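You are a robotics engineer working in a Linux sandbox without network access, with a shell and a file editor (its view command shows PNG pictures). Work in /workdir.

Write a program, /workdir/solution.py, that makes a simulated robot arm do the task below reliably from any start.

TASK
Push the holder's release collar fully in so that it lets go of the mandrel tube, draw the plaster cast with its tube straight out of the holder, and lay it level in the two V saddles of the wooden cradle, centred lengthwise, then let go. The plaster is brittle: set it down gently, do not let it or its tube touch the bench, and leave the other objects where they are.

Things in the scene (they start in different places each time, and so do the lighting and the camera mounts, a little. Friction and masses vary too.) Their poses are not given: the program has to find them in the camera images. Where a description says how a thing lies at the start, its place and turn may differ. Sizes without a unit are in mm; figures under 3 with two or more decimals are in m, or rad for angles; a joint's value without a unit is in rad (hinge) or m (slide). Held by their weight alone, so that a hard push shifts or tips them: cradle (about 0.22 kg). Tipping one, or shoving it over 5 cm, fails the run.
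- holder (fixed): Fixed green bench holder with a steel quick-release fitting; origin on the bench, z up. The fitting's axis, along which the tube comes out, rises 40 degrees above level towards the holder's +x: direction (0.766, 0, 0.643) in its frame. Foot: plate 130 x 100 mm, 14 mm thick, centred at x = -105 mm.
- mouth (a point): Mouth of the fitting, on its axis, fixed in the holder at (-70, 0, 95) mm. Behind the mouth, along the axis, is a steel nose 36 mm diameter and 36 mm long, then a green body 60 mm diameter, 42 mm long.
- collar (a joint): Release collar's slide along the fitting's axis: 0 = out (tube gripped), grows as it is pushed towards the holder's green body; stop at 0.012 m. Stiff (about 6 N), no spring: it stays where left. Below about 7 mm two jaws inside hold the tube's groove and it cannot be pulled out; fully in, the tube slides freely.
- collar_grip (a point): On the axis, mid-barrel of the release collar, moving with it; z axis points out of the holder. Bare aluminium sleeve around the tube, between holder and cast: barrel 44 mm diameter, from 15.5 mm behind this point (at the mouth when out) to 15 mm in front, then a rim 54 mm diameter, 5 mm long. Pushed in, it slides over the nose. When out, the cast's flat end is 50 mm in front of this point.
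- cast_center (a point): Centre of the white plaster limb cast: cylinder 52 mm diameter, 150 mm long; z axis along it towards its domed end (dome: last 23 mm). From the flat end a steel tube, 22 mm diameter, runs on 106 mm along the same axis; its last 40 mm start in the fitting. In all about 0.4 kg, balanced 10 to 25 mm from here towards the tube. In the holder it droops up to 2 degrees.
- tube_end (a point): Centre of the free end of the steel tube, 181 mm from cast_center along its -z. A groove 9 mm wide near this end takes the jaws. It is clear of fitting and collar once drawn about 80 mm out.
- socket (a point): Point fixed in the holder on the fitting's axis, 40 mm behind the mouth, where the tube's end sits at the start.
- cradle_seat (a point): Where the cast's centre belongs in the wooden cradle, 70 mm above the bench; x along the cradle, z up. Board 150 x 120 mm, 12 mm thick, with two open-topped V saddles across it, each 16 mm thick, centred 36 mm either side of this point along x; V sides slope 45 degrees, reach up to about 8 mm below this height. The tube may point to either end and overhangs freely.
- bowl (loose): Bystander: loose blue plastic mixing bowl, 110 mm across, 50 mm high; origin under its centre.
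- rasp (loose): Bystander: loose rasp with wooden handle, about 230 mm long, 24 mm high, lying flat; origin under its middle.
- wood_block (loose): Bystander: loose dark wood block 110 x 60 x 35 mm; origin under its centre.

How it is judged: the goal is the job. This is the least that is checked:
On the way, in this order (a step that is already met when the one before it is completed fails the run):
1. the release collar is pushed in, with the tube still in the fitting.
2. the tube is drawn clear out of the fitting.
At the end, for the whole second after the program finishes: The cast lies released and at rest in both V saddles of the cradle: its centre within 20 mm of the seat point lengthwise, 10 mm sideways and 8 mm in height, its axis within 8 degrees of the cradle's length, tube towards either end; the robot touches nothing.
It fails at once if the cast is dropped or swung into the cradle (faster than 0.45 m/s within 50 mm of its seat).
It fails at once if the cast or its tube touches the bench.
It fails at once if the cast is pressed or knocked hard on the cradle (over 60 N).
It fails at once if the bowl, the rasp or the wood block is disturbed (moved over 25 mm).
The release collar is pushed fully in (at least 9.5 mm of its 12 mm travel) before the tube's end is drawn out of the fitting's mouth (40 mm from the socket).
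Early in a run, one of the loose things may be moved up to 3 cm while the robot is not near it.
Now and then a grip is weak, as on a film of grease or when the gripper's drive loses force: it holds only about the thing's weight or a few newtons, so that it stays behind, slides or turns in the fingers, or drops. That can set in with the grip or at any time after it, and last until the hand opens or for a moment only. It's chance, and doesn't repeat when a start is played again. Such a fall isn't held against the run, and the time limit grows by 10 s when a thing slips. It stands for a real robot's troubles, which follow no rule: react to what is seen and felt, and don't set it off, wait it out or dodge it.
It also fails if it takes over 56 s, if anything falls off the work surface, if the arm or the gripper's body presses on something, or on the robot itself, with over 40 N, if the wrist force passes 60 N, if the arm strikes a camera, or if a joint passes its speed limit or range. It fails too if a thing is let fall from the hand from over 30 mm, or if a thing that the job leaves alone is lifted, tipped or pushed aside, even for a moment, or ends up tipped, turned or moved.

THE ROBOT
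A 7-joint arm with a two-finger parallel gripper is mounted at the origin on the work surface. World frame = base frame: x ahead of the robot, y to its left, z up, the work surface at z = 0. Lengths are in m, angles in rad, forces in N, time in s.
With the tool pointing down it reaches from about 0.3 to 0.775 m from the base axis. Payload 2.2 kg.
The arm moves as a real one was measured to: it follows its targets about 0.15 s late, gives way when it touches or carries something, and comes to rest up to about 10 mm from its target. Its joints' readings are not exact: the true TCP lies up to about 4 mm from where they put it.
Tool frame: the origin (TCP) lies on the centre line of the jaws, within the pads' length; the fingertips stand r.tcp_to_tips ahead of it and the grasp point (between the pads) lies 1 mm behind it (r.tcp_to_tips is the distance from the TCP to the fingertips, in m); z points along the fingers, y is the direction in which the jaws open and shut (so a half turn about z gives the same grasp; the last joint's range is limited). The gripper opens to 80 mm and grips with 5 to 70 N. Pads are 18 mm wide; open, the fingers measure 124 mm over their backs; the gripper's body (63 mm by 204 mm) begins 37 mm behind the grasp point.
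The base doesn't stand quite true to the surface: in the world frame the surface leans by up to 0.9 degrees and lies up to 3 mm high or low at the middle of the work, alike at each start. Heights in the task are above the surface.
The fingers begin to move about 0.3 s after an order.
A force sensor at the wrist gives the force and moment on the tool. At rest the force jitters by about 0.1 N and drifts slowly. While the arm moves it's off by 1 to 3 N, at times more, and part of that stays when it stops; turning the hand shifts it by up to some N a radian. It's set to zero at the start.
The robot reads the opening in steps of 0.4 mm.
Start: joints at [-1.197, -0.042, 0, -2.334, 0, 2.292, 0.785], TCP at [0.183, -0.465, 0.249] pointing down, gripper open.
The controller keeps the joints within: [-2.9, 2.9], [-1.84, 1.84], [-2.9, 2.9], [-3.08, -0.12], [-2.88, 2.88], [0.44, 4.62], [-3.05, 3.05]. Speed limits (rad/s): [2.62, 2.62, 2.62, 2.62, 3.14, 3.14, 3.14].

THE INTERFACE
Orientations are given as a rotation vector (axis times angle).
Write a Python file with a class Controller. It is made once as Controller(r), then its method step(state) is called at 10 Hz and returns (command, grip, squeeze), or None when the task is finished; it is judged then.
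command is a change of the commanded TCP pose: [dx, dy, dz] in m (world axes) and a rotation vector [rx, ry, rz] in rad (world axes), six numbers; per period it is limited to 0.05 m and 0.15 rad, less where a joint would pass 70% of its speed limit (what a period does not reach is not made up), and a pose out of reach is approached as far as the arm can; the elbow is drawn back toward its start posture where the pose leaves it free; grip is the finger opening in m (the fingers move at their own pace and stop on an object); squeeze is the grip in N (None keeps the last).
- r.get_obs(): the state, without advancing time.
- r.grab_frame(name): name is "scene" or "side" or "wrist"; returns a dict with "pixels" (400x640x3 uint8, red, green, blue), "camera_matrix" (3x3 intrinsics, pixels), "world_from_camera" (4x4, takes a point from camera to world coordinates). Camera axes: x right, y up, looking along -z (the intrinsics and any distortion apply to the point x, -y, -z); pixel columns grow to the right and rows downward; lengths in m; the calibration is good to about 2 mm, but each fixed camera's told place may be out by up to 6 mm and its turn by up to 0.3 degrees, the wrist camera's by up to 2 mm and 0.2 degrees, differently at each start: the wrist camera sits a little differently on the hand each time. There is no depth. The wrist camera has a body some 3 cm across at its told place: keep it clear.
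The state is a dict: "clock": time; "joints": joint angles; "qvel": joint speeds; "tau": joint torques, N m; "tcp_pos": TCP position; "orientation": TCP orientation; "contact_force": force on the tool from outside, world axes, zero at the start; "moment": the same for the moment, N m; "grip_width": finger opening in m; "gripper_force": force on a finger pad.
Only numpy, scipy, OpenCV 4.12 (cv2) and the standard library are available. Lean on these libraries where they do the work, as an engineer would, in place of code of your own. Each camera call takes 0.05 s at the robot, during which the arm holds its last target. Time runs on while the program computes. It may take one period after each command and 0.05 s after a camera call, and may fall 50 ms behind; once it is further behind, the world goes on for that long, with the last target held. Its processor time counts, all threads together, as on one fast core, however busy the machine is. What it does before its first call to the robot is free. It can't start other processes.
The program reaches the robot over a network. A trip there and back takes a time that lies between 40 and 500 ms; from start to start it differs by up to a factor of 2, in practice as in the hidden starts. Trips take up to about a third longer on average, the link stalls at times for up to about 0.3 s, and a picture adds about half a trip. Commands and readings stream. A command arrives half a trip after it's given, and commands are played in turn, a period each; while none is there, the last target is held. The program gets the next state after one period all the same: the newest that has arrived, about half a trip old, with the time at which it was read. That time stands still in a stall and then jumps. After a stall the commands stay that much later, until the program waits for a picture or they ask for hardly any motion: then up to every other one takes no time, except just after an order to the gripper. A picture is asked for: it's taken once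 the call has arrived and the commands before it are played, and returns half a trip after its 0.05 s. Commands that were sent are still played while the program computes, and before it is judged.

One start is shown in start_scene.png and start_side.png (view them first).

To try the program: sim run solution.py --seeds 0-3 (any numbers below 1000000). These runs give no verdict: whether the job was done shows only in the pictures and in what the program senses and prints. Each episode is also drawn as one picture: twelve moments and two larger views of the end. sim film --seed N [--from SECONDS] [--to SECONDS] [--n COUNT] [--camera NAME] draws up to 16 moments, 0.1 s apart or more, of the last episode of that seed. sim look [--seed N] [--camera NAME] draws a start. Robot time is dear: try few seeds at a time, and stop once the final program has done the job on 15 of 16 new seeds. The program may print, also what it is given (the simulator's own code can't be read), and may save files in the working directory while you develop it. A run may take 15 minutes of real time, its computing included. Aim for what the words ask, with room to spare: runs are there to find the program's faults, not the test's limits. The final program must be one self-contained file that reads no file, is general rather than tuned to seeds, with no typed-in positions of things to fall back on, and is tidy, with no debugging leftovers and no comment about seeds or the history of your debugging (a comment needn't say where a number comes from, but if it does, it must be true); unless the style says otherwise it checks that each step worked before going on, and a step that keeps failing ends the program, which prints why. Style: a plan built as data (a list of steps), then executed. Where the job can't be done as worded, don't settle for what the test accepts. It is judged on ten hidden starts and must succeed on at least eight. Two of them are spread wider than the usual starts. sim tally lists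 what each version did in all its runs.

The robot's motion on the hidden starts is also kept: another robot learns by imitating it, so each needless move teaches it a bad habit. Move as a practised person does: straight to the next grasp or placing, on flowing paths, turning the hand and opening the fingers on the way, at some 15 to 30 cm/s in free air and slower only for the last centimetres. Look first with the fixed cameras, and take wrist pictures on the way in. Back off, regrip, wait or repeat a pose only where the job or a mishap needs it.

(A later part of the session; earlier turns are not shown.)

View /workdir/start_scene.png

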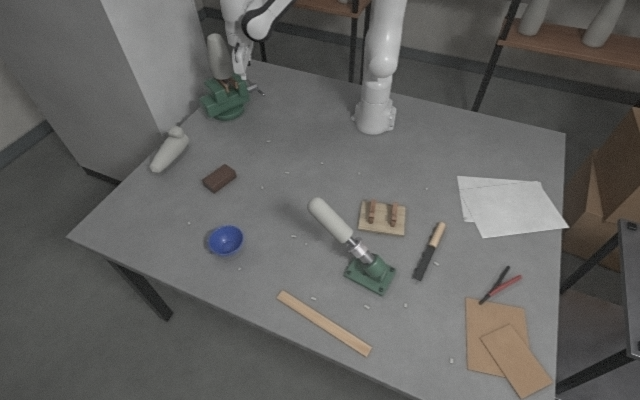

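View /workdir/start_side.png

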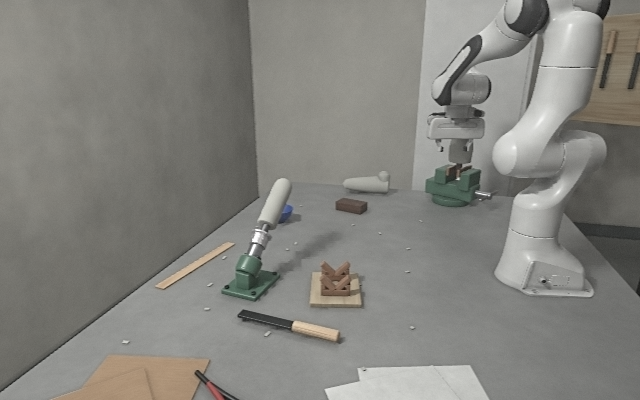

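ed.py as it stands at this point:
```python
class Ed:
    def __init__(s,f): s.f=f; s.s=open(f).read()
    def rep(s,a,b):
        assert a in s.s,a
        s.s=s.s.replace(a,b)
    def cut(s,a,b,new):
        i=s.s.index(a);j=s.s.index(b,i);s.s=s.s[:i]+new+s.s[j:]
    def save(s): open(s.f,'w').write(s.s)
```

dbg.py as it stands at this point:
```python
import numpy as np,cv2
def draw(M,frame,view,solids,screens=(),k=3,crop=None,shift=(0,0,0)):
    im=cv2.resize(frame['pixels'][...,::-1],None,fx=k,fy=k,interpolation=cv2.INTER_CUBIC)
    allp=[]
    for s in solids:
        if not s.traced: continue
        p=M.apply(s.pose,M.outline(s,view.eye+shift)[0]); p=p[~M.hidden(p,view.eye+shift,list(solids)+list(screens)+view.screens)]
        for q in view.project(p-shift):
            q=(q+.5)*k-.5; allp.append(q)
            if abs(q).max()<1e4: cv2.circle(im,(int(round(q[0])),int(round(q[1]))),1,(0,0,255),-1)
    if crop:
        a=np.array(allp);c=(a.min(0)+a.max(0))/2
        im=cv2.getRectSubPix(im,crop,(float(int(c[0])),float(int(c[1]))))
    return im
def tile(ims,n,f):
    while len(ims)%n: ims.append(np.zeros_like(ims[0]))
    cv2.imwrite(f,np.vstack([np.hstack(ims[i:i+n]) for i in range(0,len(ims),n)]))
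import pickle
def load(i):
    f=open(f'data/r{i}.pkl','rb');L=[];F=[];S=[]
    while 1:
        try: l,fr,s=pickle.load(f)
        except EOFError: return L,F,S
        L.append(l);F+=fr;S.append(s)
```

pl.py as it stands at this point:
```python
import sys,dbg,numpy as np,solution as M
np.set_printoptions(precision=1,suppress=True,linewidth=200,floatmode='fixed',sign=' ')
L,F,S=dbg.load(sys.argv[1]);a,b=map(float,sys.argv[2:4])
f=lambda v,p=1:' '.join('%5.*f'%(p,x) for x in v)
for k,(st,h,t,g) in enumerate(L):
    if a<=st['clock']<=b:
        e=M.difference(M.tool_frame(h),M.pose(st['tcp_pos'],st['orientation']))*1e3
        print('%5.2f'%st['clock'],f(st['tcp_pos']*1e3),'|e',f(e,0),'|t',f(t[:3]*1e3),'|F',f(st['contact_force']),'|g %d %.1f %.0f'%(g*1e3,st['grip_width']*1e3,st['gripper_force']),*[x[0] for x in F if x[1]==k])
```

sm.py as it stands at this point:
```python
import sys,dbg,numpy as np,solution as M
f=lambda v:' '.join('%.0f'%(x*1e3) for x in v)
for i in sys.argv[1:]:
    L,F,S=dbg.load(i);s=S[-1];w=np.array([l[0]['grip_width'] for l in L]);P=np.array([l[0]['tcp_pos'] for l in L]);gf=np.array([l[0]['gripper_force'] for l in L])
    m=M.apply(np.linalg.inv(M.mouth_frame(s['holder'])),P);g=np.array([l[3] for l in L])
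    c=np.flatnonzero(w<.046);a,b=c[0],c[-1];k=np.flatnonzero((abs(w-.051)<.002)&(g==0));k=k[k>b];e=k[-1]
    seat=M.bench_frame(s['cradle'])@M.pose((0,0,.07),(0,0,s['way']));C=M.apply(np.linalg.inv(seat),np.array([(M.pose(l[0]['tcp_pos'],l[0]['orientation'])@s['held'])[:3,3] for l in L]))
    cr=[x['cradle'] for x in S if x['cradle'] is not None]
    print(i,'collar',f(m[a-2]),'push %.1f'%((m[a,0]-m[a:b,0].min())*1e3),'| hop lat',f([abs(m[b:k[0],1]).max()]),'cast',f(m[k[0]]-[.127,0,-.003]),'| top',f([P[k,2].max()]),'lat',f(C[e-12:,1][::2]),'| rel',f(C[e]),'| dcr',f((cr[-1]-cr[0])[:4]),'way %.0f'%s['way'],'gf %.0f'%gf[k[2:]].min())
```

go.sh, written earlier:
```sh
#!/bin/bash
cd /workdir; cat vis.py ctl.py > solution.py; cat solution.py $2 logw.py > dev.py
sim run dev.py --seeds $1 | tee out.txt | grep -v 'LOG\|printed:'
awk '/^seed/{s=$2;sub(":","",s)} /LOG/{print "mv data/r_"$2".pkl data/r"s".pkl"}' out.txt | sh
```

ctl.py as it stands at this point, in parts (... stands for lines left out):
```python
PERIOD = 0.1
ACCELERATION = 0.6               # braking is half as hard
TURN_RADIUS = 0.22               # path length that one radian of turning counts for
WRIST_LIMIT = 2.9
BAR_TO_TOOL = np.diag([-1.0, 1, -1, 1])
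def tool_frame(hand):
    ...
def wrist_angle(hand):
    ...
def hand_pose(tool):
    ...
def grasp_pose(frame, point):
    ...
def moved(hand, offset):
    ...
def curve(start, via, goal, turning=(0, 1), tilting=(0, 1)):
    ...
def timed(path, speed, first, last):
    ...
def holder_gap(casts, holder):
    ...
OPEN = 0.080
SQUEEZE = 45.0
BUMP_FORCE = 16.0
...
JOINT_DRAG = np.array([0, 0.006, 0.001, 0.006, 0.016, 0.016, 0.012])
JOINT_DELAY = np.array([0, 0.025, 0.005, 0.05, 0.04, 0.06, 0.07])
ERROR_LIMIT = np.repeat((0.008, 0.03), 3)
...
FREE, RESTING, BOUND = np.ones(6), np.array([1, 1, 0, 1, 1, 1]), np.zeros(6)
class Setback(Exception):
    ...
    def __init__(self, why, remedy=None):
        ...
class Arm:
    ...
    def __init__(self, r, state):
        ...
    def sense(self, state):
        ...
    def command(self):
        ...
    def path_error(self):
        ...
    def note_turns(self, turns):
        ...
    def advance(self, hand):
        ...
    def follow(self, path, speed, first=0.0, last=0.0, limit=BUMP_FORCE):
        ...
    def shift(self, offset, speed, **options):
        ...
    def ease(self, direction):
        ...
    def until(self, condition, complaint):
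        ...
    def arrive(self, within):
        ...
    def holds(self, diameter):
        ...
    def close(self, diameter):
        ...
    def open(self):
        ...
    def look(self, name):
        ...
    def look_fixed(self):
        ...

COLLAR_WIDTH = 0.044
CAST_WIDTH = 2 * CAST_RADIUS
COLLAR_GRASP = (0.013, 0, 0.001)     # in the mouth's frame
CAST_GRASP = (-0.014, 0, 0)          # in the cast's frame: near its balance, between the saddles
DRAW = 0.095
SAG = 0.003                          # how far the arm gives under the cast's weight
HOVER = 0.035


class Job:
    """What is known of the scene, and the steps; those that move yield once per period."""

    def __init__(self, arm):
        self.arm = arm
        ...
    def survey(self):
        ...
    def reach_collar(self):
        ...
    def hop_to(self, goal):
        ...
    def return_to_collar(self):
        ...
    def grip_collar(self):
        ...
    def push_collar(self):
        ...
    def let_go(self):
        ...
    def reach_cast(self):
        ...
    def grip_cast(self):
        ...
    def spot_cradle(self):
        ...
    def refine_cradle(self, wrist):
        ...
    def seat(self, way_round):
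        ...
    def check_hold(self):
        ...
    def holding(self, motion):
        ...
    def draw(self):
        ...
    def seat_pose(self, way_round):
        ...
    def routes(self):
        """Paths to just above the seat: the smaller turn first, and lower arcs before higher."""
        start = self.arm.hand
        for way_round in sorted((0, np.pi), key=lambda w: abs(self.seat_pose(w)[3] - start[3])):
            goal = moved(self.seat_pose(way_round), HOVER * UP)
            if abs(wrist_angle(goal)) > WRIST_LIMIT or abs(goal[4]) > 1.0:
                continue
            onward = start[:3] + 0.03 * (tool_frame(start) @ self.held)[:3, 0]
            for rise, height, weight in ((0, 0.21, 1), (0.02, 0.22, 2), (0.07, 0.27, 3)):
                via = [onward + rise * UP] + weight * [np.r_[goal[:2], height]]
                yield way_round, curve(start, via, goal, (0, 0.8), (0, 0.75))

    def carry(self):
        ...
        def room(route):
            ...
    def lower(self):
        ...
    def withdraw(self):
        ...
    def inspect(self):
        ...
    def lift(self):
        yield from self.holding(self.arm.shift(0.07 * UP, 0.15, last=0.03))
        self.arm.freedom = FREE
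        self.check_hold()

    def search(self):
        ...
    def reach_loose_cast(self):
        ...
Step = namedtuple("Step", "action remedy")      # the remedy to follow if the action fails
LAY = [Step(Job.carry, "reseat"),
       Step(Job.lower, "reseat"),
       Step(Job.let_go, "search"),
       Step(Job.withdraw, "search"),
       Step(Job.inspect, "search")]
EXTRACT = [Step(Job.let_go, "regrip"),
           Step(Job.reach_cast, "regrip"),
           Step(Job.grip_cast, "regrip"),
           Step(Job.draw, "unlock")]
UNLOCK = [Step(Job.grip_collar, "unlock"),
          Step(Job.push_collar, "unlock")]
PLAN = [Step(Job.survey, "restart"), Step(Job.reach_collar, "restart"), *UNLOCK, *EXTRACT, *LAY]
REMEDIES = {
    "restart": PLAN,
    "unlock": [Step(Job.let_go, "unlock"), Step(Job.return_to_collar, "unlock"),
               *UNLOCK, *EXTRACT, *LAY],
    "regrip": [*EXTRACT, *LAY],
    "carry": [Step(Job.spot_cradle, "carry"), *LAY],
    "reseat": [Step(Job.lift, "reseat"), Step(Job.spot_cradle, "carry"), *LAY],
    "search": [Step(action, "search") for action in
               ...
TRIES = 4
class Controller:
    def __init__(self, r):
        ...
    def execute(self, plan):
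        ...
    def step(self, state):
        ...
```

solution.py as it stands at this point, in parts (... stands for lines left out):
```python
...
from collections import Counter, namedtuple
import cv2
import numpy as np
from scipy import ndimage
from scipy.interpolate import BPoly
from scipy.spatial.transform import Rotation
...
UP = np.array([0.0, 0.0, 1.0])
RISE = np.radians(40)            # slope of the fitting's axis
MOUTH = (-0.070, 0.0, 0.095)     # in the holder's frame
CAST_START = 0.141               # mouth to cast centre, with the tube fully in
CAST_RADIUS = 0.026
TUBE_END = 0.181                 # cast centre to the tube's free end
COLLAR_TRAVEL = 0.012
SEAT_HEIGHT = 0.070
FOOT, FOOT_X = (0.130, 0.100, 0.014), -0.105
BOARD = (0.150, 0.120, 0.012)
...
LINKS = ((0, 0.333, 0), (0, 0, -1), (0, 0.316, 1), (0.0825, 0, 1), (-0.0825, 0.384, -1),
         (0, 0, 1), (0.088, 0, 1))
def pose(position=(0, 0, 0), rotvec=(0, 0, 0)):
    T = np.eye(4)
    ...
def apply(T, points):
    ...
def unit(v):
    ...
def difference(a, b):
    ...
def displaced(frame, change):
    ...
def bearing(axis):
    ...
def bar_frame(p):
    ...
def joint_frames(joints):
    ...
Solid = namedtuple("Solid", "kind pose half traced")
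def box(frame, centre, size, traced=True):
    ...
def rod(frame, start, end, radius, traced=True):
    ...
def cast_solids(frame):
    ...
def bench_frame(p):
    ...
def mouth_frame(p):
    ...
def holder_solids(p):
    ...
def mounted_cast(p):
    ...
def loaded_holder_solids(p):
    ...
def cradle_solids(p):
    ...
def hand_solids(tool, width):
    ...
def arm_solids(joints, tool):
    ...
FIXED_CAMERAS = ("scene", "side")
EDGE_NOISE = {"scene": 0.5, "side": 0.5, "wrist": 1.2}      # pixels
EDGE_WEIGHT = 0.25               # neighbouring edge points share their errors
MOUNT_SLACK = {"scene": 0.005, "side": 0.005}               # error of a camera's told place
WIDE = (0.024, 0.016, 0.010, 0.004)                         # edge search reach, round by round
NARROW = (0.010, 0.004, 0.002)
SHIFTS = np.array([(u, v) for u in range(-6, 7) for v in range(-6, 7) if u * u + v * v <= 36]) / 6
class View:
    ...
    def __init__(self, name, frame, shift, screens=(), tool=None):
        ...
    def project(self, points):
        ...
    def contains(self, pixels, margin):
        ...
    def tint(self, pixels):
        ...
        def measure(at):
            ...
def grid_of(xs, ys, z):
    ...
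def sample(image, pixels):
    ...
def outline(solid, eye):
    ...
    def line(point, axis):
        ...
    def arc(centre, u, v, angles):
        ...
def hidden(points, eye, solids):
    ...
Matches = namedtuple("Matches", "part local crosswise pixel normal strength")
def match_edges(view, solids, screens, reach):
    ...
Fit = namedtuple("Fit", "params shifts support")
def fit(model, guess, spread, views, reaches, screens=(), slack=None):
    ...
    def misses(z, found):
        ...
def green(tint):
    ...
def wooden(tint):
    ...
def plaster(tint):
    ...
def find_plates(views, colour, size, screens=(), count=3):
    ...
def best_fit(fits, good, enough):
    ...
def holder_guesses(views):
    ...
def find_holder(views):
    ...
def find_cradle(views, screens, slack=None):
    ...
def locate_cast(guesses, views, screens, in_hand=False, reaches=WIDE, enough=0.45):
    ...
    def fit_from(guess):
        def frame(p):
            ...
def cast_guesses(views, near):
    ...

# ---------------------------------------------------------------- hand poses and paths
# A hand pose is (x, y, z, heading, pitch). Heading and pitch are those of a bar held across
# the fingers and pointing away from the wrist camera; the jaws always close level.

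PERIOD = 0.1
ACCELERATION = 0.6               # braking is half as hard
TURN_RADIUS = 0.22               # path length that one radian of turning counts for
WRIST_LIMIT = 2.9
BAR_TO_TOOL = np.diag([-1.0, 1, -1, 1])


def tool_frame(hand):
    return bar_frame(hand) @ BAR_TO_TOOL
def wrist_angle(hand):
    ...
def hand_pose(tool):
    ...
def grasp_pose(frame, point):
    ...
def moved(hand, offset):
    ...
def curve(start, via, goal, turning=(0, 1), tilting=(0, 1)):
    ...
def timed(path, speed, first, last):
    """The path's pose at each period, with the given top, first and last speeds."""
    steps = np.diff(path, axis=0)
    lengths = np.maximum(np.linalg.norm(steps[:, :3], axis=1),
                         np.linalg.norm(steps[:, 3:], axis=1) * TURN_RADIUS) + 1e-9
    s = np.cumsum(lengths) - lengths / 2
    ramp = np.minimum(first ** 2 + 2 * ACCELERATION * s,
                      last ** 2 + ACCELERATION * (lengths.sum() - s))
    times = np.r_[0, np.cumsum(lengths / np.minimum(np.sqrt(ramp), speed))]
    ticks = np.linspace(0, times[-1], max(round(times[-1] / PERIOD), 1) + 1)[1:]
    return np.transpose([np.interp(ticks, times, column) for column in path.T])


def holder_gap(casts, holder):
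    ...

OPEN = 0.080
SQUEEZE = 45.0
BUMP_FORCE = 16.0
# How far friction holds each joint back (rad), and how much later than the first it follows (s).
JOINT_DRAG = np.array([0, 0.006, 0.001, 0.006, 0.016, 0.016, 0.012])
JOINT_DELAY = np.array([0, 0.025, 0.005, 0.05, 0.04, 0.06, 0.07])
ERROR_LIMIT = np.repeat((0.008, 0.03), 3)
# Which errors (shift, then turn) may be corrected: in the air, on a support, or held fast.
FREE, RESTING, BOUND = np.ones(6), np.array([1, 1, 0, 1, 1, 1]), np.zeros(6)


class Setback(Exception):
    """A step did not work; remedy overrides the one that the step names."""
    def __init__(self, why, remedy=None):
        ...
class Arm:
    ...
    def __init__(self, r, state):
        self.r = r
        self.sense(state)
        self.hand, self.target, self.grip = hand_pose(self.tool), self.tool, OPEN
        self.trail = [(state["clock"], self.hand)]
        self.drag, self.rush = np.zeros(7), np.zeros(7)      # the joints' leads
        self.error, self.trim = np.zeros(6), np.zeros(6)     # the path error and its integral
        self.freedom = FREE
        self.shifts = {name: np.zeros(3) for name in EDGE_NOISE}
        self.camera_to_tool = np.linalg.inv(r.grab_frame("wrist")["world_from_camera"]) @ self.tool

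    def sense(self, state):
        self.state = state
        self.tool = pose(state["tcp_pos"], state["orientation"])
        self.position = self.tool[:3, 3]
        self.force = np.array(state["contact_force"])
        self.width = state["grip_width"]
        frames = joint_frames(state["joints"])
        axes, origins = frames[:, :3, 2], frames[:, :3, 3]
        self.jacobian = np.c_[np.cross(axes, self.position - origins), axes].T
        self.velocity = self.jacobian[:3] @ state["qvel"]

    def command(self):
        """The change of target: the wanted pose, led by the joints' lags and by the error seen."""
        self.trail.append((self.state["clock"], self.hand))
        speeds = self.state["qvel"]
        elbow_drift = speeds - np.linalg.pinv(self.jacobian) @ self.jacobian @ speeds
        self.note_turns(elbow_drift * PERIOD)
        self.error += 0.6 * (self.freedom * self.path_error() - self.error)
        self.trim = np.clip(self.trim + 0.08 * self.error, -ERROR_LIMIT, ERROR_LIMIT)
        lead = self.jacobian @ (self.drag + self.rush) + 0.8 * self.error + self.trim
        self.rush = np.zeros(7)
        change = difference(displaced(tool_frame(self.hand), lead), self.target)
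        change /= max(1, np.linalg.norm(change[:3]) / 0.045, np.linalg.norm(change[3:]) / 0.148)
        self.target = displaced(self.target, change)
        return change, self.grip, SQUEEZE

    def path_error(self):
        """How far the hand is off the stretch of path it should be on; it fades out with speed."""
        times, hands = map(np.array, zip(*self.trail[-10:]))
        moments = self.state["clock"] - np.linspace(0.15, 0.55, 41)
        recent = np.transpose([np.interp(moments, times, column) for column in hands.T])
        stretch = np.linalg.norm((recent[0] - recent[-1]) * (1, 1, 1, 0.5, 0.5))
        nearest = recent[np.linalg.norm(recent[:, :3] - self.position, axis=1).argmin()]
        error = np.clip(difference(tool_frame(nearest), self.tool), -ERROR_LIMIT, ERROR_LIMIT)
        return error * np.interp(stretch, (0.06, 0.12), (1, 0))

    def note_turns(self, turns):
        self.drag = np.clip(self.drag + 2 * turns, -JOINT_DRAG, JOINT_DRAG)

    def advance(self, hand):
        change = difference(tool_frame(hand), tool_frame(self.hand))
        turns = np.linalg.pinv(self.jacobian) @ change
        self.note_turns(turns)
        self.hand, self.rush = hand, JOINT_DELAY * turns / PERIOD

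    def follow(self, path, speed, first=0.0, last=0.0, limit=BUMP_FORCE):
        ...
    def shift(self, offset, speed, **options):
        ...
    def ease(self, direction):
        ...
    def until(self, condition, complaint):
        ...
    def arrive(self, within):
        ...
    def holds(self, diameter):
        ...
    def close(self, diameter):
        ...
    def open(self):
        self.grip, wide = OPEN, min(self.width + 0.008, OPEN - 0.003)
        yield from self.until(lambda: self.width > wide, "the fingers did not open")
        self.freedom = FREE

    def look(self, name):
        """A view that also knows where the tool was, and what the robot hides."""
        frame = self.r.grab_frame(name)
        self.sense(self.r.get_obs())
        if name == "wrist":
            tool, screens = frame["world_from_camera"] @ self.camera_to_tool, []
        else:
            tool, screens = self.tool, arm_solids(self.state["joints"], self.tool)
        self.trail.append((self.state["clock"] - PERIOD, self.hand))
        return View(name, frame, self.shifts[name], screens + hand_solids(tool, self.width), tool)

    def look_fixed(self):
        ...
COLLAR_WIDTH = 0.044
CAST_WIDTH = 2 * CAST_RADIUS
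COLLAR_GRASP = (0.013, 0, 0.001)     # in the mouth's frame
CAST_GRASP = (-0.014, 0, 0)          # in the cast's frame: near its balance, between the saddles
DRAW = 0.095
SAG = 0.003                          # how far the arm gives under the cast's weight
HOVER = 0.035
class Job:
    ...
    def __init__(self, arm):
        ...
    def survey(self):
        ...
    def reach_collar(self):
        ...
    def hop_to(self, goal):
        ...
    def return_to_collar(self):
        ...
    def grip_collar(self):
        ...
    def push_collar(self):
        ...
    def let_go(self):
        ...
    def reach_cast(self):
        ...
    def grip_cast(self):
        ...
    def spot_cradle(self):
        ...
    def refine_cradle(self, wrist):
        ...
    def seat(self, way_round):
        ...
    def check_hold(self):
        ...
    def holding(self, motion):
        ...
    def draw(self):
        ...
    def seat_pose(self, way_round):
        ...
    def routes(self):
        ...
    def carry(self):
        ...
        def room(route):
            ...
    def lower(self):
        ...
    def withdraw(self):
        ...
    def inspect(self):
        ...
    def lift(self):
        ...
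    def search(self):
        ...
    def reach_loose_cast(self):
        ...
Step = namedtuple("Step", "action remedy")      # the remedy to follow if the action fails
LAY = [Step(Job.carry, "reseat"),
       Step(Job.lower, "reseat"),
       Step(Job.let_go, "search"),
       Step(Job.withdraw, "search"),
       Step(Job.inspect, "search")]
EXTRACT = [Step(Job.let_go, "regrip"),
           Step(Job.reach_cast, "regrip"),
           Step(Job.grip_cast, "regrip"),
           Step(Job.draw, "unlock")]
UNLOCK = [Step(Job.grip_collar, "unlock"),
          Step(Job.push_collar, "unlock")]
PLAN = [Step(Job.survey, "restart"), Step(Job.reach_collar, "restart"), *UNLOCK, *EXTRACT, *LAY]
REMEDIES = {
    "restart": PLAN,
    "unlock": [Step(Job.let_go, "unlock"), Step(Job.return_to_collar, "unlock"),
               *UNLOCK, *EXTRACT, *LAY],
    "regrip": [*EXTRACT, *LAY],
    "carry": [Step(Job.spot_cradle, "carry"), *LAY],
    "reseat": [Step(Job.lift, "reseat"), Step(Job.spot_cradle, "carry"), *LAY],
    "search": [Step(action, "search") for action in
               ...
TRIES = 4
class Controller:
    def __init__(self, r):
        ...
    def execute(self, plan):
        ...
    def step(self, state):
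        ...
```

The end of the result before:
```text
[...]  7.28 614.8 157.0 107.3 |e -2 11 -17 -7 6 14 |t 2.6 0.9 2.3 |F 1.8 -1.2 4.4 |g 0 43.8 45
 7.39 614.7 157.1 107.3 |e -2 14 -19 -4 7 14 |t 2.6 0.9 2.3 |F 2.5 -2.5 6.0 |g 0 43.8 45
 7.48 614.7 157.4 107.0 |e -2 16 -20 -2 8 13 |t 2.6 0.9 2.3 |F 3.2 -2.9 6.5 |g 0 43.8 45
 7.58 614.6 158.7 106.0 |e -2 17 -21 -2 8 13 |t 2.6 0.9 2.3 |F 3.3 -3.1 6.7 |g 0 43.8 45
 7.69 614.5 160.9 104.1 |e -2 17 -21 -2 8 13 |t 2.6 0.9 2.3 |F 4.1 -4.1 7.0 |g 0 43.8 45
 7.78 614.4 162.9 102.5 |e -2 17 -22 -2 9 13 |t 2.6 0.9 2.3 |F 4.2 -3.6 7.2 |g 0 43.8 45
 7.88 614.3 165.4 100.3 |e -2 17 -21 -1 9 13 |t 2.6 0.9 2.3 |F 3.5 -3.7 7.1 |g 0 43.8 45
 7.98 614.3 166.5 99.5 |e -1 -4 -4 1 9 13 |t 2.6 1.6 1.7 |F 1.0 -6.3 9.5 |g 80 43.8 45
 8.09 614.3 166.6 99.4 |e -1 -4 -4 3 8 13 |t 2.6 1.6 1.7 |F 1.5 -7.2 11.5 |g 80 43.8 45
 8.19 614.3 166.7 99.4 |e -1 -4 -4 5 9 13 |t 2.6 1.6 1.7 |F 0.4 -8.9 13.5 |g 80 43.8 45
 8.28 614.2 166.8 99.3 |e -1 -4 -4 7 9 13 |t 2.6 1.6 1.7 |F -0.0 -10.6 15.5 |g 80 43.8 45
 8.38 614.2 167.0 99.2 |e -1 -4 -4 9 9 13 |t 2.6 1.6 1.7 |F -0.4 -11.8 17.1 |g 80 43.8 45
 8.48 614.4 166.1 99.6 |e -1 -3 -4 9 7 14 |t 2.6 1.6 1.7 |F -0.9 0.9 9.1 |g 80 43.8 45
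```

```bash
cd /workdir; python3 - <<'E'
from ed import Ed
e=Ed('ctl.py')
e.rep("TURN_RADIUS = 0.22               # path length that one radian of turning counts for","RADII = (0.22, 0.36)             # path length that a radian of turn, and of tilt, counts for")
e.rep("np.linalg.norm(steps[:, 3:], axis=1) * TURN_RADIUS)","np.linalg.norm(steps[:, 3:] * RADII, axis=1))")
e.rep("ERROR_LIMIT = np","JOINT_STEP = 0.6 * PERIOD * np.array([2.62] * 4 + [3.14] * 3)\nERROR_LIMIT = np")
e.cut("    def command(self)","    def note_turns",'''    def command(self):
        """The change of target: the wanted pose, led by the joints' lags and by the error seen."""
        clock, speeds = self.state["clock"], self.state["qvel"]
        self.backlog = np.clip(clock - self.trail[-1][0] - PERIOD, self.backlog, 0.4)
        self.trail.append((clock, self.hand))
        elbow_drift = speeds - self.inverse @ self.jacobian @ speeds
        self.note_turns(elbow_drift * PERIOD)
        caution = 1 / (1 + self.backlog / 0.25)
        self.error += 0.6 * (caution * self.freedom * self.path_error() - self.error)
        self.trim = np.clip(self.trim + 0.08 * self.error, -3 * ERROR_LIMIT, 3 * ERROR_LIMIT)
        lead = self.jacobian @ (self.drag + self.rush) + 0.7 * self.error + self.trim
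        change = difference(displaced(tool_frame(self.hand), lead), self.target)
        # Ask for no more than a period can do, so that self.target stays the robot's target.
        change /= max(1, np.linalg.norm(change[:3]) / 0.045, np.linalg.norm(change[3:]) / 0.148,
                      *np.abs(self.inverse @ change) / JOINT_STEP)
        self.target, self.rush = displaced(self.target, change), np.zeros(7)
        return change, self.grip, SQUEEZE

    def path_error(self):
        """How far the hand is off the stretch of path it should be on; it fades out with speed."""
        times, hands = map(np.array, zip(*self.trail[-14:]))
        moments = self.state["clock"] - np.linspace(0.15, 0.6 + self.backlog, 60)
        recent = np.transpose([np.interp(moments, times, column) for column in hands.T])
        stretch = np.linalg.norm((recent[0] - recent[-1]) * (1, 1, 1, 0.5, 0.5))
        nearest = recent[np.linalg.norm(recent[:, :3] - self.position, axis=1).argmin()]
        error = np.clip(difference(tool_frame(nearest), self.tool), -ERROR_LIMIT, ERROR_LIMIT)
        return error * np.interp(stretch, (0.06, 0.12), (1, 0))

''')
e.rep('''        self.backlog = np.clip(clock - self.trail[-1][0] - PERIOD, self.backlog, 0.4)
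''','''        if len(self.trail) > self.last_look + 1:
            self.backlog = np.clip(clock - self.trail[-1][0] - PERIOD, self.backlog, 0.4)
''')
e.rep('''        self.freedom = FREE
        self.shifts''','''        self.freedom = FREE
        self.backlog = 0.0       # how late commands are played since the link last stalled
        self.last_look = 0       # length of the trail at the last picture, which clears a backlog
        self.shifts''')
e.rep('''        self.trail.append((self.state["clock"] - PERIOD, self.hand))
''','''        self.trail.append((max(self.state["clock"] - PERIOD, self.trail[-1][0]), self.hand))
        self.backlog, self.last_look = 0.0, len(self.trail)
''')
e.rep("        self.velocity =","        self.inverse = np.linalg.pinv(self.jacobian)\n        self.velocity =")
e.rep('''        change = difference(tool_frame(hand), tool_frame(self.hand))
        turns = np.linalg.pinv(self.jacobian) @ change
''','''        turns = self.inverse @ difference(tool_frame(hand), tool_frame(self.hand))
''')
e.save()
E
cat vis.py ctl.py > solution.py
cat > rt.py <<'E'
import dbg
from solution import *
for i in range(12):
    L,F,S=dbg.load(i);k=F[7][1];s=S[k];start=L[k-1][1]
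    j=Job(None);j.cradle=s['cradle'];j.held=s['held'];out=[]
    goal=moved(j.seat_pose(S[-1]['way']),HOVER*UP)
    for on,rise,h,w,tu,ti in((.03,0,.21,1,(0,.8),(0,.75)),(.03,0,.21,1,(0.1,.8),(0,.55)),(.06,0,.21,1,(0,.8),(0,.65)),(.09,0,.22,1,(0,.8),(0,.65)),(.06,0.02,.22,2,(0,.8),(0,.6))):
        p=curve(start,[start[:3]+on*(tool_frame(start)@j.held)[:3,0]+rise*UP]+w*[np.r_[goal[:2],h]],goal,tu,ti)
        g=np.array([holder_gap([tool_frame(x)@j.held],s['holder']) for x in p[::3]]);out.append('%3.0f@%2d %.1fs z%.0f'%(g[5:].min()*1e3,g[5:].argmin()+5,len(timed(p,.27,.03,.05))/10,p[:,2].max()*1e3))
    print(i,round(g[0]*1e3),' | '.join(out))
E
python3 rt.py
```

```text
0 25  20@ 9 1.9s z243 |  23@ 7 2.1s z243 |  32@ 8 2.0s z249 |  44@ 5 2.1s z258 |  35@ 6 2.0s z259
1 24  24@ 9 1.8s z238 |  28@ 7 2.0s z238 |  37@ 5 1.9s z245 |  46@ 5 2.0s z254 |  41@ 5 1.9s z255
2 24  36@ 5 3.7s z239 |  33@ 5 3.8s z239 |  45@ 5 3.7s z246 |  53@ 5 3.7s z255 |  52@ 5 3.8s z256
3 21  19@10 1.8s z241 |  24@ 7 2.0s z241 |  33@ 8 2.0s z248 |  42@ 5 2.0s z257 |  36@ 6 2.0s z257
4 23  31@ 5 1.7s z238 |  31@ 5 1.8s z238 |  40@ 5 1.8s z245 |  49@ 5 1.9s z254 |  47@ 5 1.9s z255
5 25  10@ 8 2.1s z240 |  17@ 7 2.3s z240 |  23@ 8 2.2s z246 |  35@ 8 2.3s z255 |  26@ 6 2.2s z256
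6 23  11@ 8 2.0s z241 |  18@ 7 2.2s z241 |  25@ 8 2.1s z248 |  36@ 8 2.2s z256 |  28@ 6 2.1s z257
7 24  14@ 9 2.0s z240 |  21@ 7 2.2s z240 |  29@ 9 2.1s z247 |  41@ 9 2.2s z255 |  32@ 7 2.1s z256
8 23  25@10 1.7s z241 |  29@ 7 1.9s z241 |  37@ 5 1.9s z248 |  46@ 5 1.9s z257 |  42@ 5 1.9s z257
9 24  37@ 5 1.7s z237 |  37@ 5 1.9s z237 |  46@ 5 1.8s z244 |  55@ 5 1.9s z253 |  57@ 5 1.9s z254
10 24  33@ 5 1.7s z241 |  33@ 5 1.9s z241 |  42@ 5 1.8s z248 |  51@ 5 1.9s z257 |  50@ 5 1.9s z258
11 22  26@ 9 1.8s z240 |  27@ 5 1.9s z240 |  36@ 5 1.9s z247 |  45@ 5 2.0s z255 |  41@ 5 1.9s z256
```

```bash
cd /workdir; python3 - <<'E'
from ed import Ed
e=Ed('ctl.py')
e.cut("            onward = start[:3]","    def carry",'''            for onward, rise, height, weight in ARCS:
                via = [start[:3] + onward * max(axis[2], 0) * axis + rise * UP]
                via += weight * [np.r_[goal[:2], height]]
                yield way_round, curve(start, via, goal, (0, 0.8), (0, 0.65))

''')
e.rep("        start = self.arm.hand\n","        start = self.arm.hand\n        axis = (tool_frame(start) @ self.held)[:3, 0]\n")
e.rep("HOVER = 0.035\n",'''HOVER = 0.035                        # height above the seat for the last look
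# Arcs to the cradle: pull onward along the cast, pull upward, height over the seat and its weight.
ARCS = ((0.10, 0, 0.21, 1), (0.14, 0.02, 0.22, 2), (0.14, 0.10, 0.27, 3))
''')
e.rep('''        yield from self.holding(self.arm.shift(0.07 * UP, 0.15, last=0.03))
''','''        rise = max(0.14 - self.arm.hand[2], 0.03)
        yield from self.holding(self.arm.shift(rise * UP, 0.15, last=0.03))
''')
e.save()
E
mk(){ cat > $1 <<E


_C0=Controller
class Controller(_C0):
    _ph=0
    def step(s,st):
        o=_C0.step(s,st)
        if o is None: return o
        g=s.run.gi_yieldfrom; name=getattr(g,'__name__','')
        s._k=s._k+1 if name==getattr(s,'_nm','') else 0; s._nm=name
        if s._ph==0 and name=='$2' and s._k>=$3: s._ph=1; s._t=0; print('inject',st['clock'])
        if s._ph==1:
            s._t+=1
            if o[1]>0.06 or s._t>$6: s._ph=2
            else: return o[0],$4,$5
        return o
E
}
mk f1.py push_collar 0 0.048 5 99; mk f2.py draw 0 0.055 5 99; mk f3.py carry 5 0.058 5 4; mk f4.py draw 0 0.053 5 3; mk f5.py draw 6 0 5 999
./go.sh 20 f1.py; ./go.sh 21 f2.py; ./go.sh 22 f3.py; ./go.sh 23 f4.py; ./go.sh 24 f5.py; ls -t pics | head -5
```

```text
unused {None}
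seed 20: ran (19.75 s, 0.57 s of it while the program computed)
  peaks : {'wrist_N': 18.13, 'joint_speed': 0.38}
    inject 5.9917
    push_collar failed at 6.9 s: no stop felt: 19 mm of travel, -4 N.
    The cast is in the cradle, [-1.1  0.2  1.6] mm off its seat and 0.3 degrees askew.
    H2:0.64 C2:0.76 H1:0.71 H3:0.64 C3:0.74 P1:0.86 P1:0.81 C1:0.75 P1:0.93 C1:0.71
1 run
unused {None}
seed 21: ran (22.38 s, 0.73 s of it while the program computed)
  peaks : {'wrist_N': 21.62, 'joint_speed': 0.32}
    inject 10.0083
    draw failed at 12.2 s: the cast stayed behind.
    The cast is in the cradle, [-0.9 -0.2  2.3] mm off its seat and 1.2 degrees askew.
    H2:0.75 C2:0.60 H1:0.76 H3:0.77 C3:0.62 P1:0.00 P3:0.17 P3:0.29 P3:0.20 P3:0.74 C3:0.62 P1:0.76 P1:0.86 C1:0.90 P1:0.86 C1:0.79
1 run
unused {None}
seed 22: ran (25.02 s, 0.91 s of it while the program computed)
  peaks : {'wrist_N': 16.83, 'joint_speed': 0.36}
    inject 12.0583
    carry failed at 13.1 s: the cast slipped out of the fingers.
    The cast is in the cradle, [0.1 0.5 1.3] mm off its seat and 0.6 degrees askew.
    H2:0.66 C2:0.65 H1:0.72 H3:0.67 C3:0.66 P1:0.80 P2:0.09 P2:0.38 P2:0.49 P2:0.35 P2:0.51 P2:0.44 P2:0.36 P2:0.37 P2:0.46 P2:0.47 P2:0.40 P2:0.67 C3:0.62 P1:0.36 P3:0.62 P1:0.66 C1:0.80 P1:0.96 C1:0.83
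1 run
unused {None}
seed 23: ran (20.67 s, 1.12 s of it while the program computed)
  peaks : {'wrist_N': 24.88, 'joint_speed': 0.25}
    inject 10.2167
    The cast is in the cradle, [1.7 0.  1. ] mm off its seat and 0.1 degrees askew.
    H2:0.76 C2:0.53 H1:0.74 H3:0.75 C3:0.59 P1:0.01 P3:0.19 P3:0.52 P3:0.54 P3:0.36 P3:0.23 P3:0.13 P3:0.20 P3:0.51 P3:0.51 P3:0.15 P3:0.22 P3:0.50 P3:0.41 P3:0.23 P3:0.16 P3:0.08 P3:0.44 P3:0.46 P3:0.09 P3:0.12 P3:0.06 P3:0.10 P3:0.16 P3:0.17 P3:0.13 P1:0.00 P3:0.60 C1:0.80 P1:0.75 C1:0.74
1 run
unused {None}
seed 24: ran (16.57 s, 0.53 s of it while the program computed)
  peaks : {'wrist_N': 9.82, 'joint_speed': 0.34}
    inject 9.6917
    The cast is in the cradle, [ 0.4 -0.1  2.7] mm off its seat and 1.3 degrees askew.
    H2:0.61 C2:0.55 H1:0.62 H3:0.65 C3:0.63 P1:0.83 P1:0.86 C1:0.93 P1:0.86 C1:0.78
1 run
film_42_24.png
film_41_23.png
film_40_22.png
film_39_21.png
film_38_20.png
```

View /workdir/pics/film_40_22.png

View /workdir/pics/film_41_23.png

```bash
cd /workdir; python3 pl.py 23 15 19.5 | tr -s ' '; echo; python3 pl.py 24 5.5 7.8 | tr -s ' '; python3 sm.py 24; python3 - <<'E'
import dbg,numpy as np
np.set_printoptions(precision=3,suppress=True)
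for i in(22,23):
    L,F,S=dbg.load(i);p=None
    for l,s in zip(L,S):
        if s['held'] is not None and (p is None or abs(p-s['held']).max()>1e-9): p=s['held'];print(i,l[0]['clock'],p[:3,3],p[:3,0])
E
```

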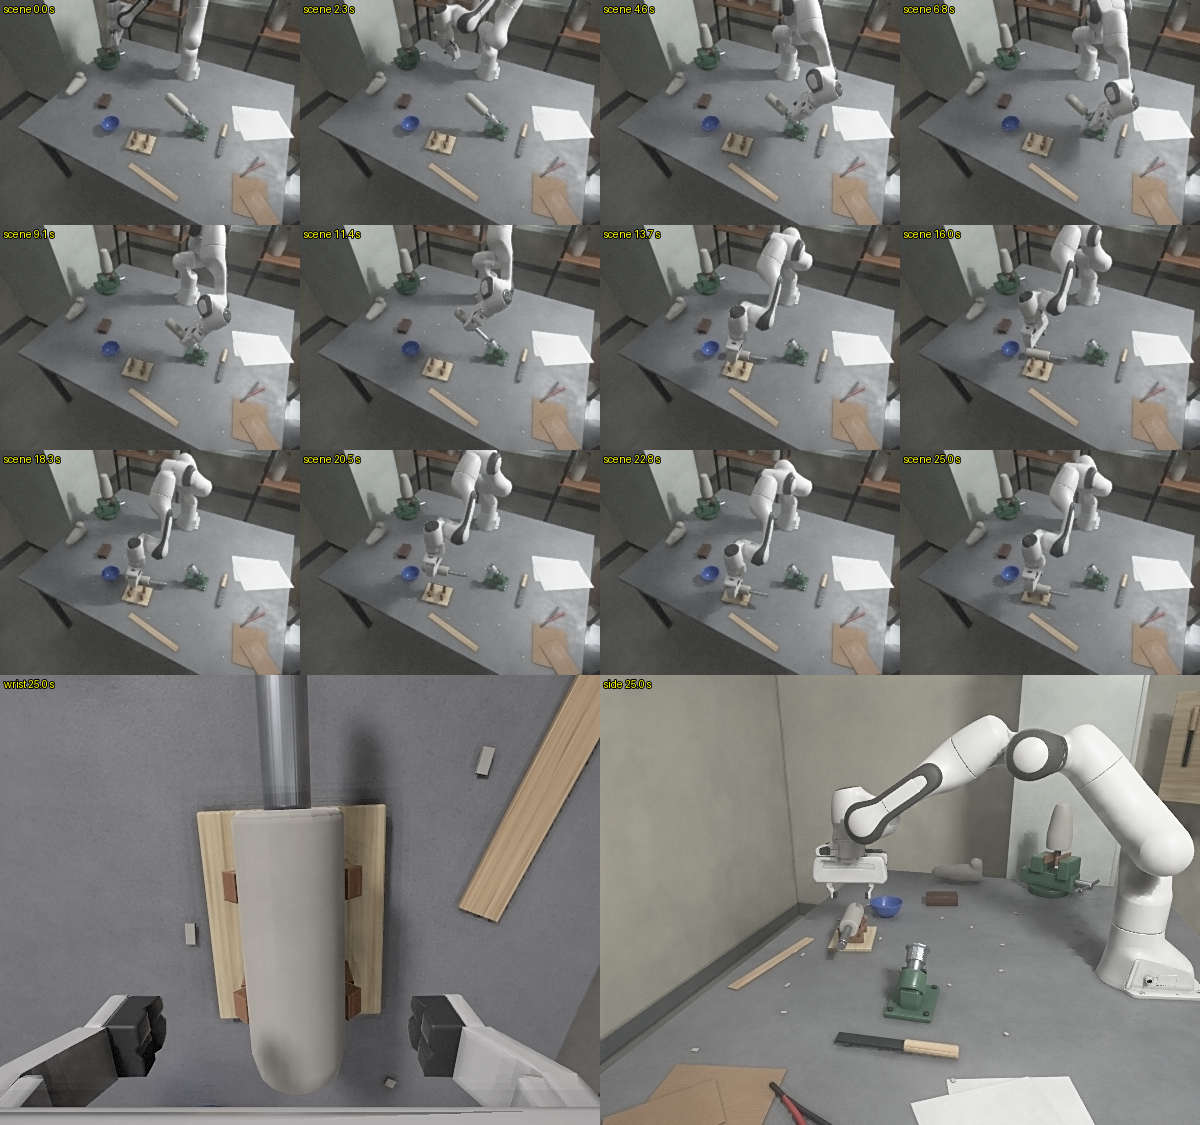

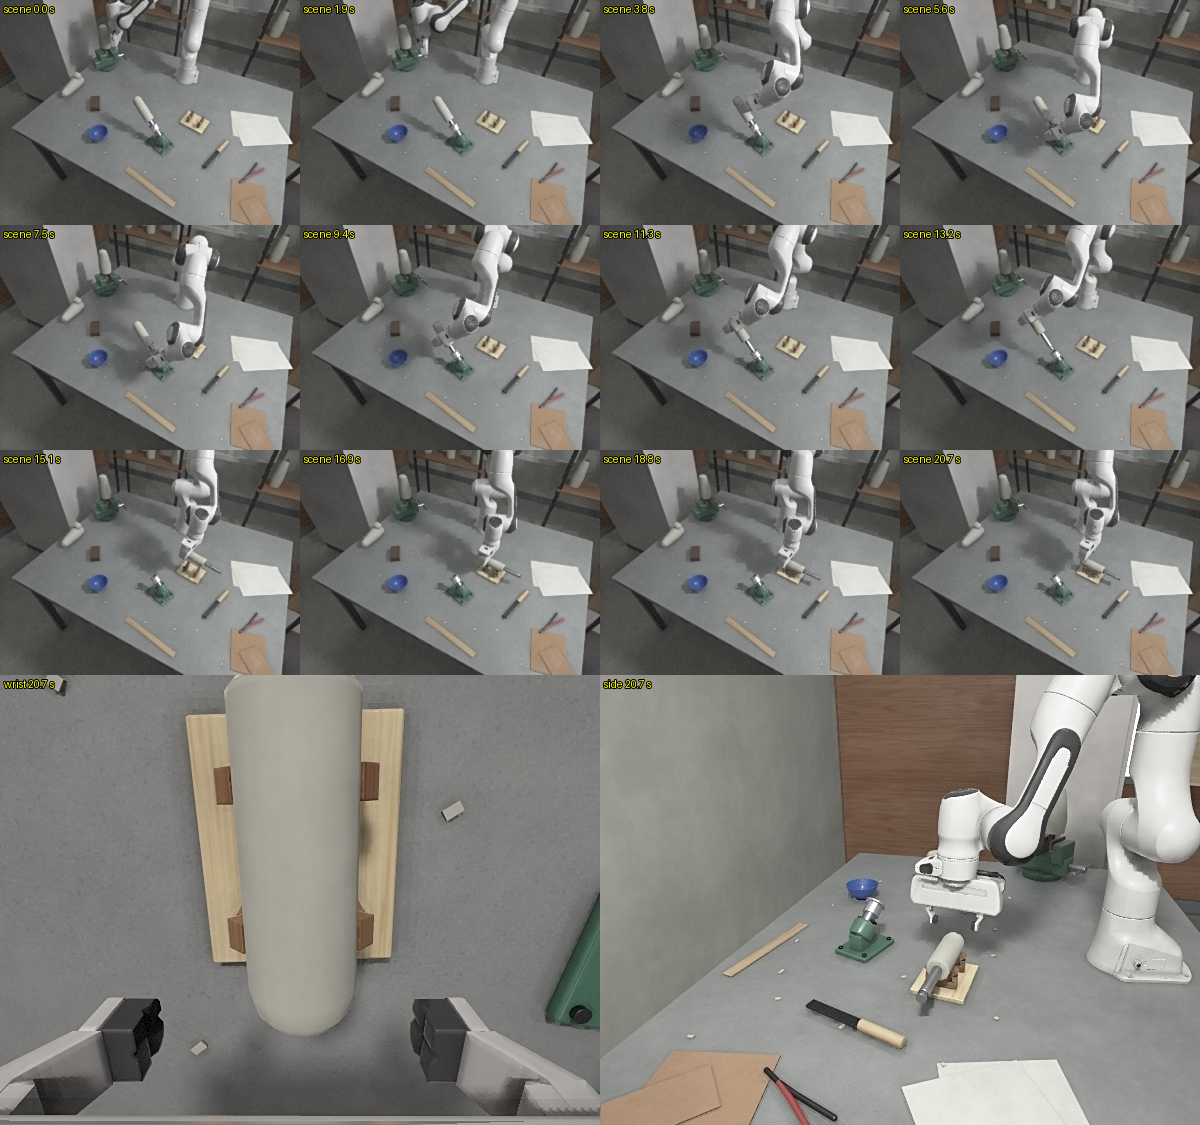

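```text
15.01 393.0 143.0 159.8 |e -3 27 -45 10 -8 15 |t 0.2 1.1 4.9 |F -4.1 -0.8 -3.2 |g 0 51.4 45
15.10 389.6 152.9 149.0 |e 0 13 -37 21 -9 16 |t 0.5 1.2 4.9 |F -3.8 0.9 -2.6 |g 0 51.4 45 wrist scene side
15.92 386.3 168.7 112.8 |e 3 -5 -3 27 -15 11 |t 0.7 1.2 5.0 |F -3.7 -0.4 -3.2 |g 0 51.4 45
16.01 386.3 168.7 112.8 |e 3 -6 -5 44 -18 13 |t 1.0 1.2 5.0 |F -3.6 -0.3 -3.3 |g 0 51.4 45
16.11 386.6 168.4 112.7 |e 3 -7 -7 60 -19 9 |t 1.3 1.1 5.0 |F -3.2 0.0 -3.3 |g 0 51.4 45
16.22 387.2 166.2 111.6 |e 2 -6 -8 68 -16 0 |t 1.5 1.1 5.0 |F -3.5 0.4 -3.2 |g 0 51.4 45
16.31 387.4 163.5 110.2 |e 2 -5 -11 64 -14 -3 |t 1.7 1.1 5.0 |F -3.3 0.0 -3.9 |g 0 51.4 45
16.42 387.7 160.7 108.3 |e 2 -2 -16 45 -11 -5 |t 1.9 1.2 5.0 |F -4.1 -0.4 -3.1 |g 0 51.4 45
16.52 388.0 158.8 106.3 |e 1 -1 -18 27 -9 -4 |t 2.0 1.3 4.9 |F -3.5 -1.0 -3.2 |g 0 51.4 45
16.62 388.0 157.4 103.2 |e 1 1 -17 13 -6 -2 |t 2.2 1.5 4.8 |F -3.2 -0.1 -2.8 |g 0 51.4 45
16.72 387.6 156.7 98.2 |e 2 2 -15 9 -4 1 |t 2.3 1.6 4.8 |F -3.7 -0.5 -3.8 |g 0 51.4 45
16.82 387.2 156.6 92.5 |e 2 2 -11 9 -4 1 |t 2.5 1.8 4.8 |F -2.5 0.0 -3.6 |g 0 51.4 45
16.92 386.9 156.5 88.1 |e 3 2 -9 8 -3 1 |t 2.6 1.9 4.8 |F -4.0 0.3 -3.4 |g 0 51.4 45
17.02 387.0 156.5 85.8 |e 2 2 -10 8 -1 2 |t 2.8 2.0 4.8 |F -3.8 0.2 -3.4 |g 0 51.4 45
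17.12 387.8 156.8 84.7 |e 2 1 -11 7 1 2 |t 3.0 2.2 4.8 |F -3.9 -0.2 -2.8 |g 0 51.4 45
17.22 388.8 157.2 83.8 |e 1 1 -13 5 4 2 |t 3.1 2.3 4.8 |F -3.6 -0.3 -3.2 |g 0 51.4 45
17.32 389.8 157.6 82.4 |e -0 1 -14 4 5 1 |t 3.1 2.3 4.8 |F -3.6 0.1 -2.8 |g 0 51.4 45
17.41 390.6 157.9 80.6 |e -1 0 -14 3 6 1 |t 3.0 2.4 4.8 |F -3.0 -0.4 -2.9 |g 0 51.4 45
17.51 391.3 158.2 78.4 |e -2 0 -15 3 6 1 |t 2.9 2.4 4.8 |F -4.8 -0.5 -0.1 |g 0 51.4 45
17.62 391.4 158.2 76.7 |e -2 0 -16 3 5 0 |t 2.8 2.4 4.8 |F -4.7 0.2 0.1 |g 0 51.4 45
17.72 391.0 158.1 75.2 |e -2 0 -17 3 4 0 |t 2.7 2.4 4.8 |F -4.8 0.0 0.3 |g 0 51.4 45
17.82 391.2 158.1 74.5 |e -2 0 0 2 5 1 |t 2.5 2.4 -0.0 |F -6.5 -0.0 5.1 |g 80 51.4 45
17.92 391.3 158.1 74.4 |e -2 0 0 2 6 1 |t 2.4 2.4 -0.0 |F -7.1 -0.5 7.4 |g 80 51.4 45
18.02 391.5 158.2 74.4 |e -2 0 0 1 7 1 |t 2.2 2.4 -0.0 |F -7.6 -0.5 8.3 |g 80 51.4 45
18.11 391.6 158.2 74.5 |e -2 0 0 1 7 1 |t 2.1 2.4 -0.0 |F -6.3 -0.4 4.0 |g 80 51.4 45
18.22 391.7 158.3 74.5 |e -2 -0 -0 1 7 1 |t 1.9 2.4 -0.0 |F -5.8 -0.5 2.9 |g 80 51.4 45
18.31 392.0 158.4 74.7 |e -3 -0 -0 1 7 1 |t 1.7 2.4 -0.0 |F -3.8 0.2 -0.2 |g 80 56.7 0
18.42 392.4 158.5 74.9 |e -3 -0 4 0 8 1 |t 1.5 2.4 -0.0 |F -3.5 -0.0 -0.0 |g 80 66.9 0
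18.51 392.4 158.5 74.9 |e -3 -1 15 0 8 1 |t 1.2 2.4 -0.0 |F -3.5 0.2 0.2 |g 80 76.0 0
18.61 392.4 158.5 74.9 |e -3 -1 30 -0 8 1 |t 1.0 2.4 -0.0 |F -3.5 -0.0 -0.2 |g 80 79.4 0
18.72 392.3 158.4 75.0 |e -3 -1 42 0 7 1 |t 0.8 2.3 -0.0 |F -3.4 0.2 0.1 |g 80 80.1 0
18.82 389.9 157.6 77.4 |e -1 -1 49 5 -6 0 |t 0.7 2.4 -0.0 |F -3.7 -1.0 -1.0 |g 80 80.1 0
18.92 388.7 157.3 87.0 |e 0 -0 45 9 -17 -0 |t 0.7 2.4 -0.0 |F -3.2 -0.5 -0.5 |g 80 80.1 0
19.02 389.6 157.7 102.8 |e -1 -1 32 9 -17 -1 |t 0.6 2.4 -0.0 |F -3.2 -0.2 -0.2 |g 80 80.1 0
19.12 390.0 157.8 118.0 |e -1 -1 16 6 -11 -1 |t 0.6 2.4 -0.0 |F -1.5 -1.7 0.9 |g 80 80.1 0 wrist

 5.54 486.5 73.2 105.4 |e -2 -1 -2 1 -4 -6 |t 1.2 -0.1 1.7 |F 0.8 0.2 -0.0 |g 0 60.1 0
 5.64 487.0 72.7 105.2 |e -2 -0 -2 3 -2 -7 |t 1.2 -0.1 1.7 |F 1.0 0.2 0.1 |g 0 50.3 0
 5.73 486.1 72.3 104.9 |e -2 2 -4 3 -2 -4 |t 1.2 -0.2 1.6 |F 2.6 -1.3 -7.1 |g 0 43.8 45
 5.84 486.0 72.3 104.8 |e -2 4 -5 5 -1 -3 |t 1.2 -0.2 1.6 |F 1.8 1.0 2.6 |g 0 43.8 45
 5.93 486.0 72.3 104.8 |e -3 7 -7 6 -1 -3 |t 1.2 -0.2 1.6 |F 2.2 0.2 4.8 |g 0 43.8 45
 6.04 486.0 72.4 104.8 |e -3 9 -9 8 0 -2 |t 1.2 -0.2 1.6 |F 2.6 -1.7 5.0 |g 0 43.8 45
 6.13 486.0 72.5 104.8 |e -4 11 -11 10 1 -1 |t 1.2 -0.2 1.6 |F 2.7 -3.5 4.5 |g 0 43.8 45
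 6.24 485.9 72.9 104.6 |e -4 13 -13 11 2 -0 |t 1.2 -0.2 1.6 |F 3.2 -4.7 4.0 |g 0 43.8 45
 6.34 485.6 74.0 103.5 |e -4 14 -14 10 2 -1 |t 1.2 -0.2 1.6 |F 4.7 -4.8 3.4 |g 0 43.8 45
 6.44 485.3 75.9 102.0 |e -4 13 -13 10 3 -2 |t 1.2 -0.2 1.6 |F 5.4 -5.3 3.6 |g 0 43.8 45
 6.54 484.8 78.0 100.1 |e -4 12 -12 10 3 -2 |t 1.2 -0.2 1.6 |F 5.6 -4.6 4.0 |g 0 43.8 45
 6.64 484.3 80.3 98.1 |e -4 12 -12 10 3 -2 |t 1.2 -0.2 1.6 |F 5.5 -4.2 3.8 |g 0 43.8 45
 6.74 484.1 81.5 97.1 |e -1 -1 -1 11 3 -2 |t 0.9 0.9 0.8 |F 1.4 -5.0 7.7 |g 80 43.8 45
 6.84 484.1 81.5 97.1 |e -1 -1 -1 13 3 -1 |t 0.9 0.9 0.8 |F 5.1 -6.4 5.4 |g 80 43.8 45
 6.92 484.1 81.4 97.1 |e -1 -1 -1 15 4 0 |t 0.9 0.9 0.8 |F 3.2 -4.3 5.2 |g 80 43.8 45
 7.04 484.1 81.2 97.1 |e -1 -1 -1 14 4 2 |t 0.9 0.9 0.8 |F -1.1 0.2 6.6 |g 80 43.8 45
 7.14 484.2 81.3 97.1 |e -1 -1 -1 12 3 3 |t 0.9 0.9 0.8 |F 1.3 -0.0 -0.2 |g 80 45.0 0
 7.24 484.5 81.4 96.5 |e -1 -2 3 6 5 4 |t 0.9 0.8 0.7 |F 1.2 0.0 0.1 |g 80 52.9 0
 7.33 484.5 81.0 96.1 |e -0 -7 12 6 6 5 |t 0.8 0.8 0.7 |F 1.2 -0.2 -0.0 |g 80 62.0 0
 7.43 484.3 80.7 95.9 |e 2 -16 25 10 7 6 |t 0.7 0.7 0.7 |F 0.9 0.7 0.2 |g 80 71.8 0
 7.54 484.6 79.3 96.9 |e 5 -29 38 18 5 5 |t 0.5 0.8 0.7 |F 1.6 -0.4 0.3 |g 80 79.0 0
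 7.64 486.7 74.9 102.7 |e 6 -40 44 25 2 1 |t 0.4 0.9 0.8 |F 0.6 0.7 -0.3 |g 80 79.8 0
 7.73 490.0 67.3 113.7 |e 6 -46 43 29 -0 -4 |t 0.1 1.0 0.9 |F 1.0 1.5 -1.5 |g 80 80.1 0
24 collar 14 2 3 push 12.2 | hop lat 5 cast -2 0 -2 | top 254 lat -5 -1 -3 -3 -2 -1 0 0 0 0 1 3 1 1 | rel 1 0 2 | dcr -10 -26 -0 5 way 3 gf 5
22 10.3167 [-0.015 -0.002  0.002] [-1.    -0.003  0.009]
22 11.4083 [-0.013  0.     0.004] [-1.     0.011  0.019]
22 18.5083 [-0.014 -0.002  0.006] [-1.    -0.013  0.001]
22 19.5083 [-0.015 -0.003  0.006] [-0.999  0.005 -0.043]
22 21.0833 [-0.016 -0.001  0.012] [-0.998  0.018 -0.063]
23 10.2167 [-0.016 -0.001  0.001] [-1.     0.004 -0.005]
23 11.325 [ 0.02  -0.001  0.006] [-0.998 -0.001  0.069]
23 15.1 [ 0.031 -0.001  0.01 ] [-1.    -0.006 -0.024]
```

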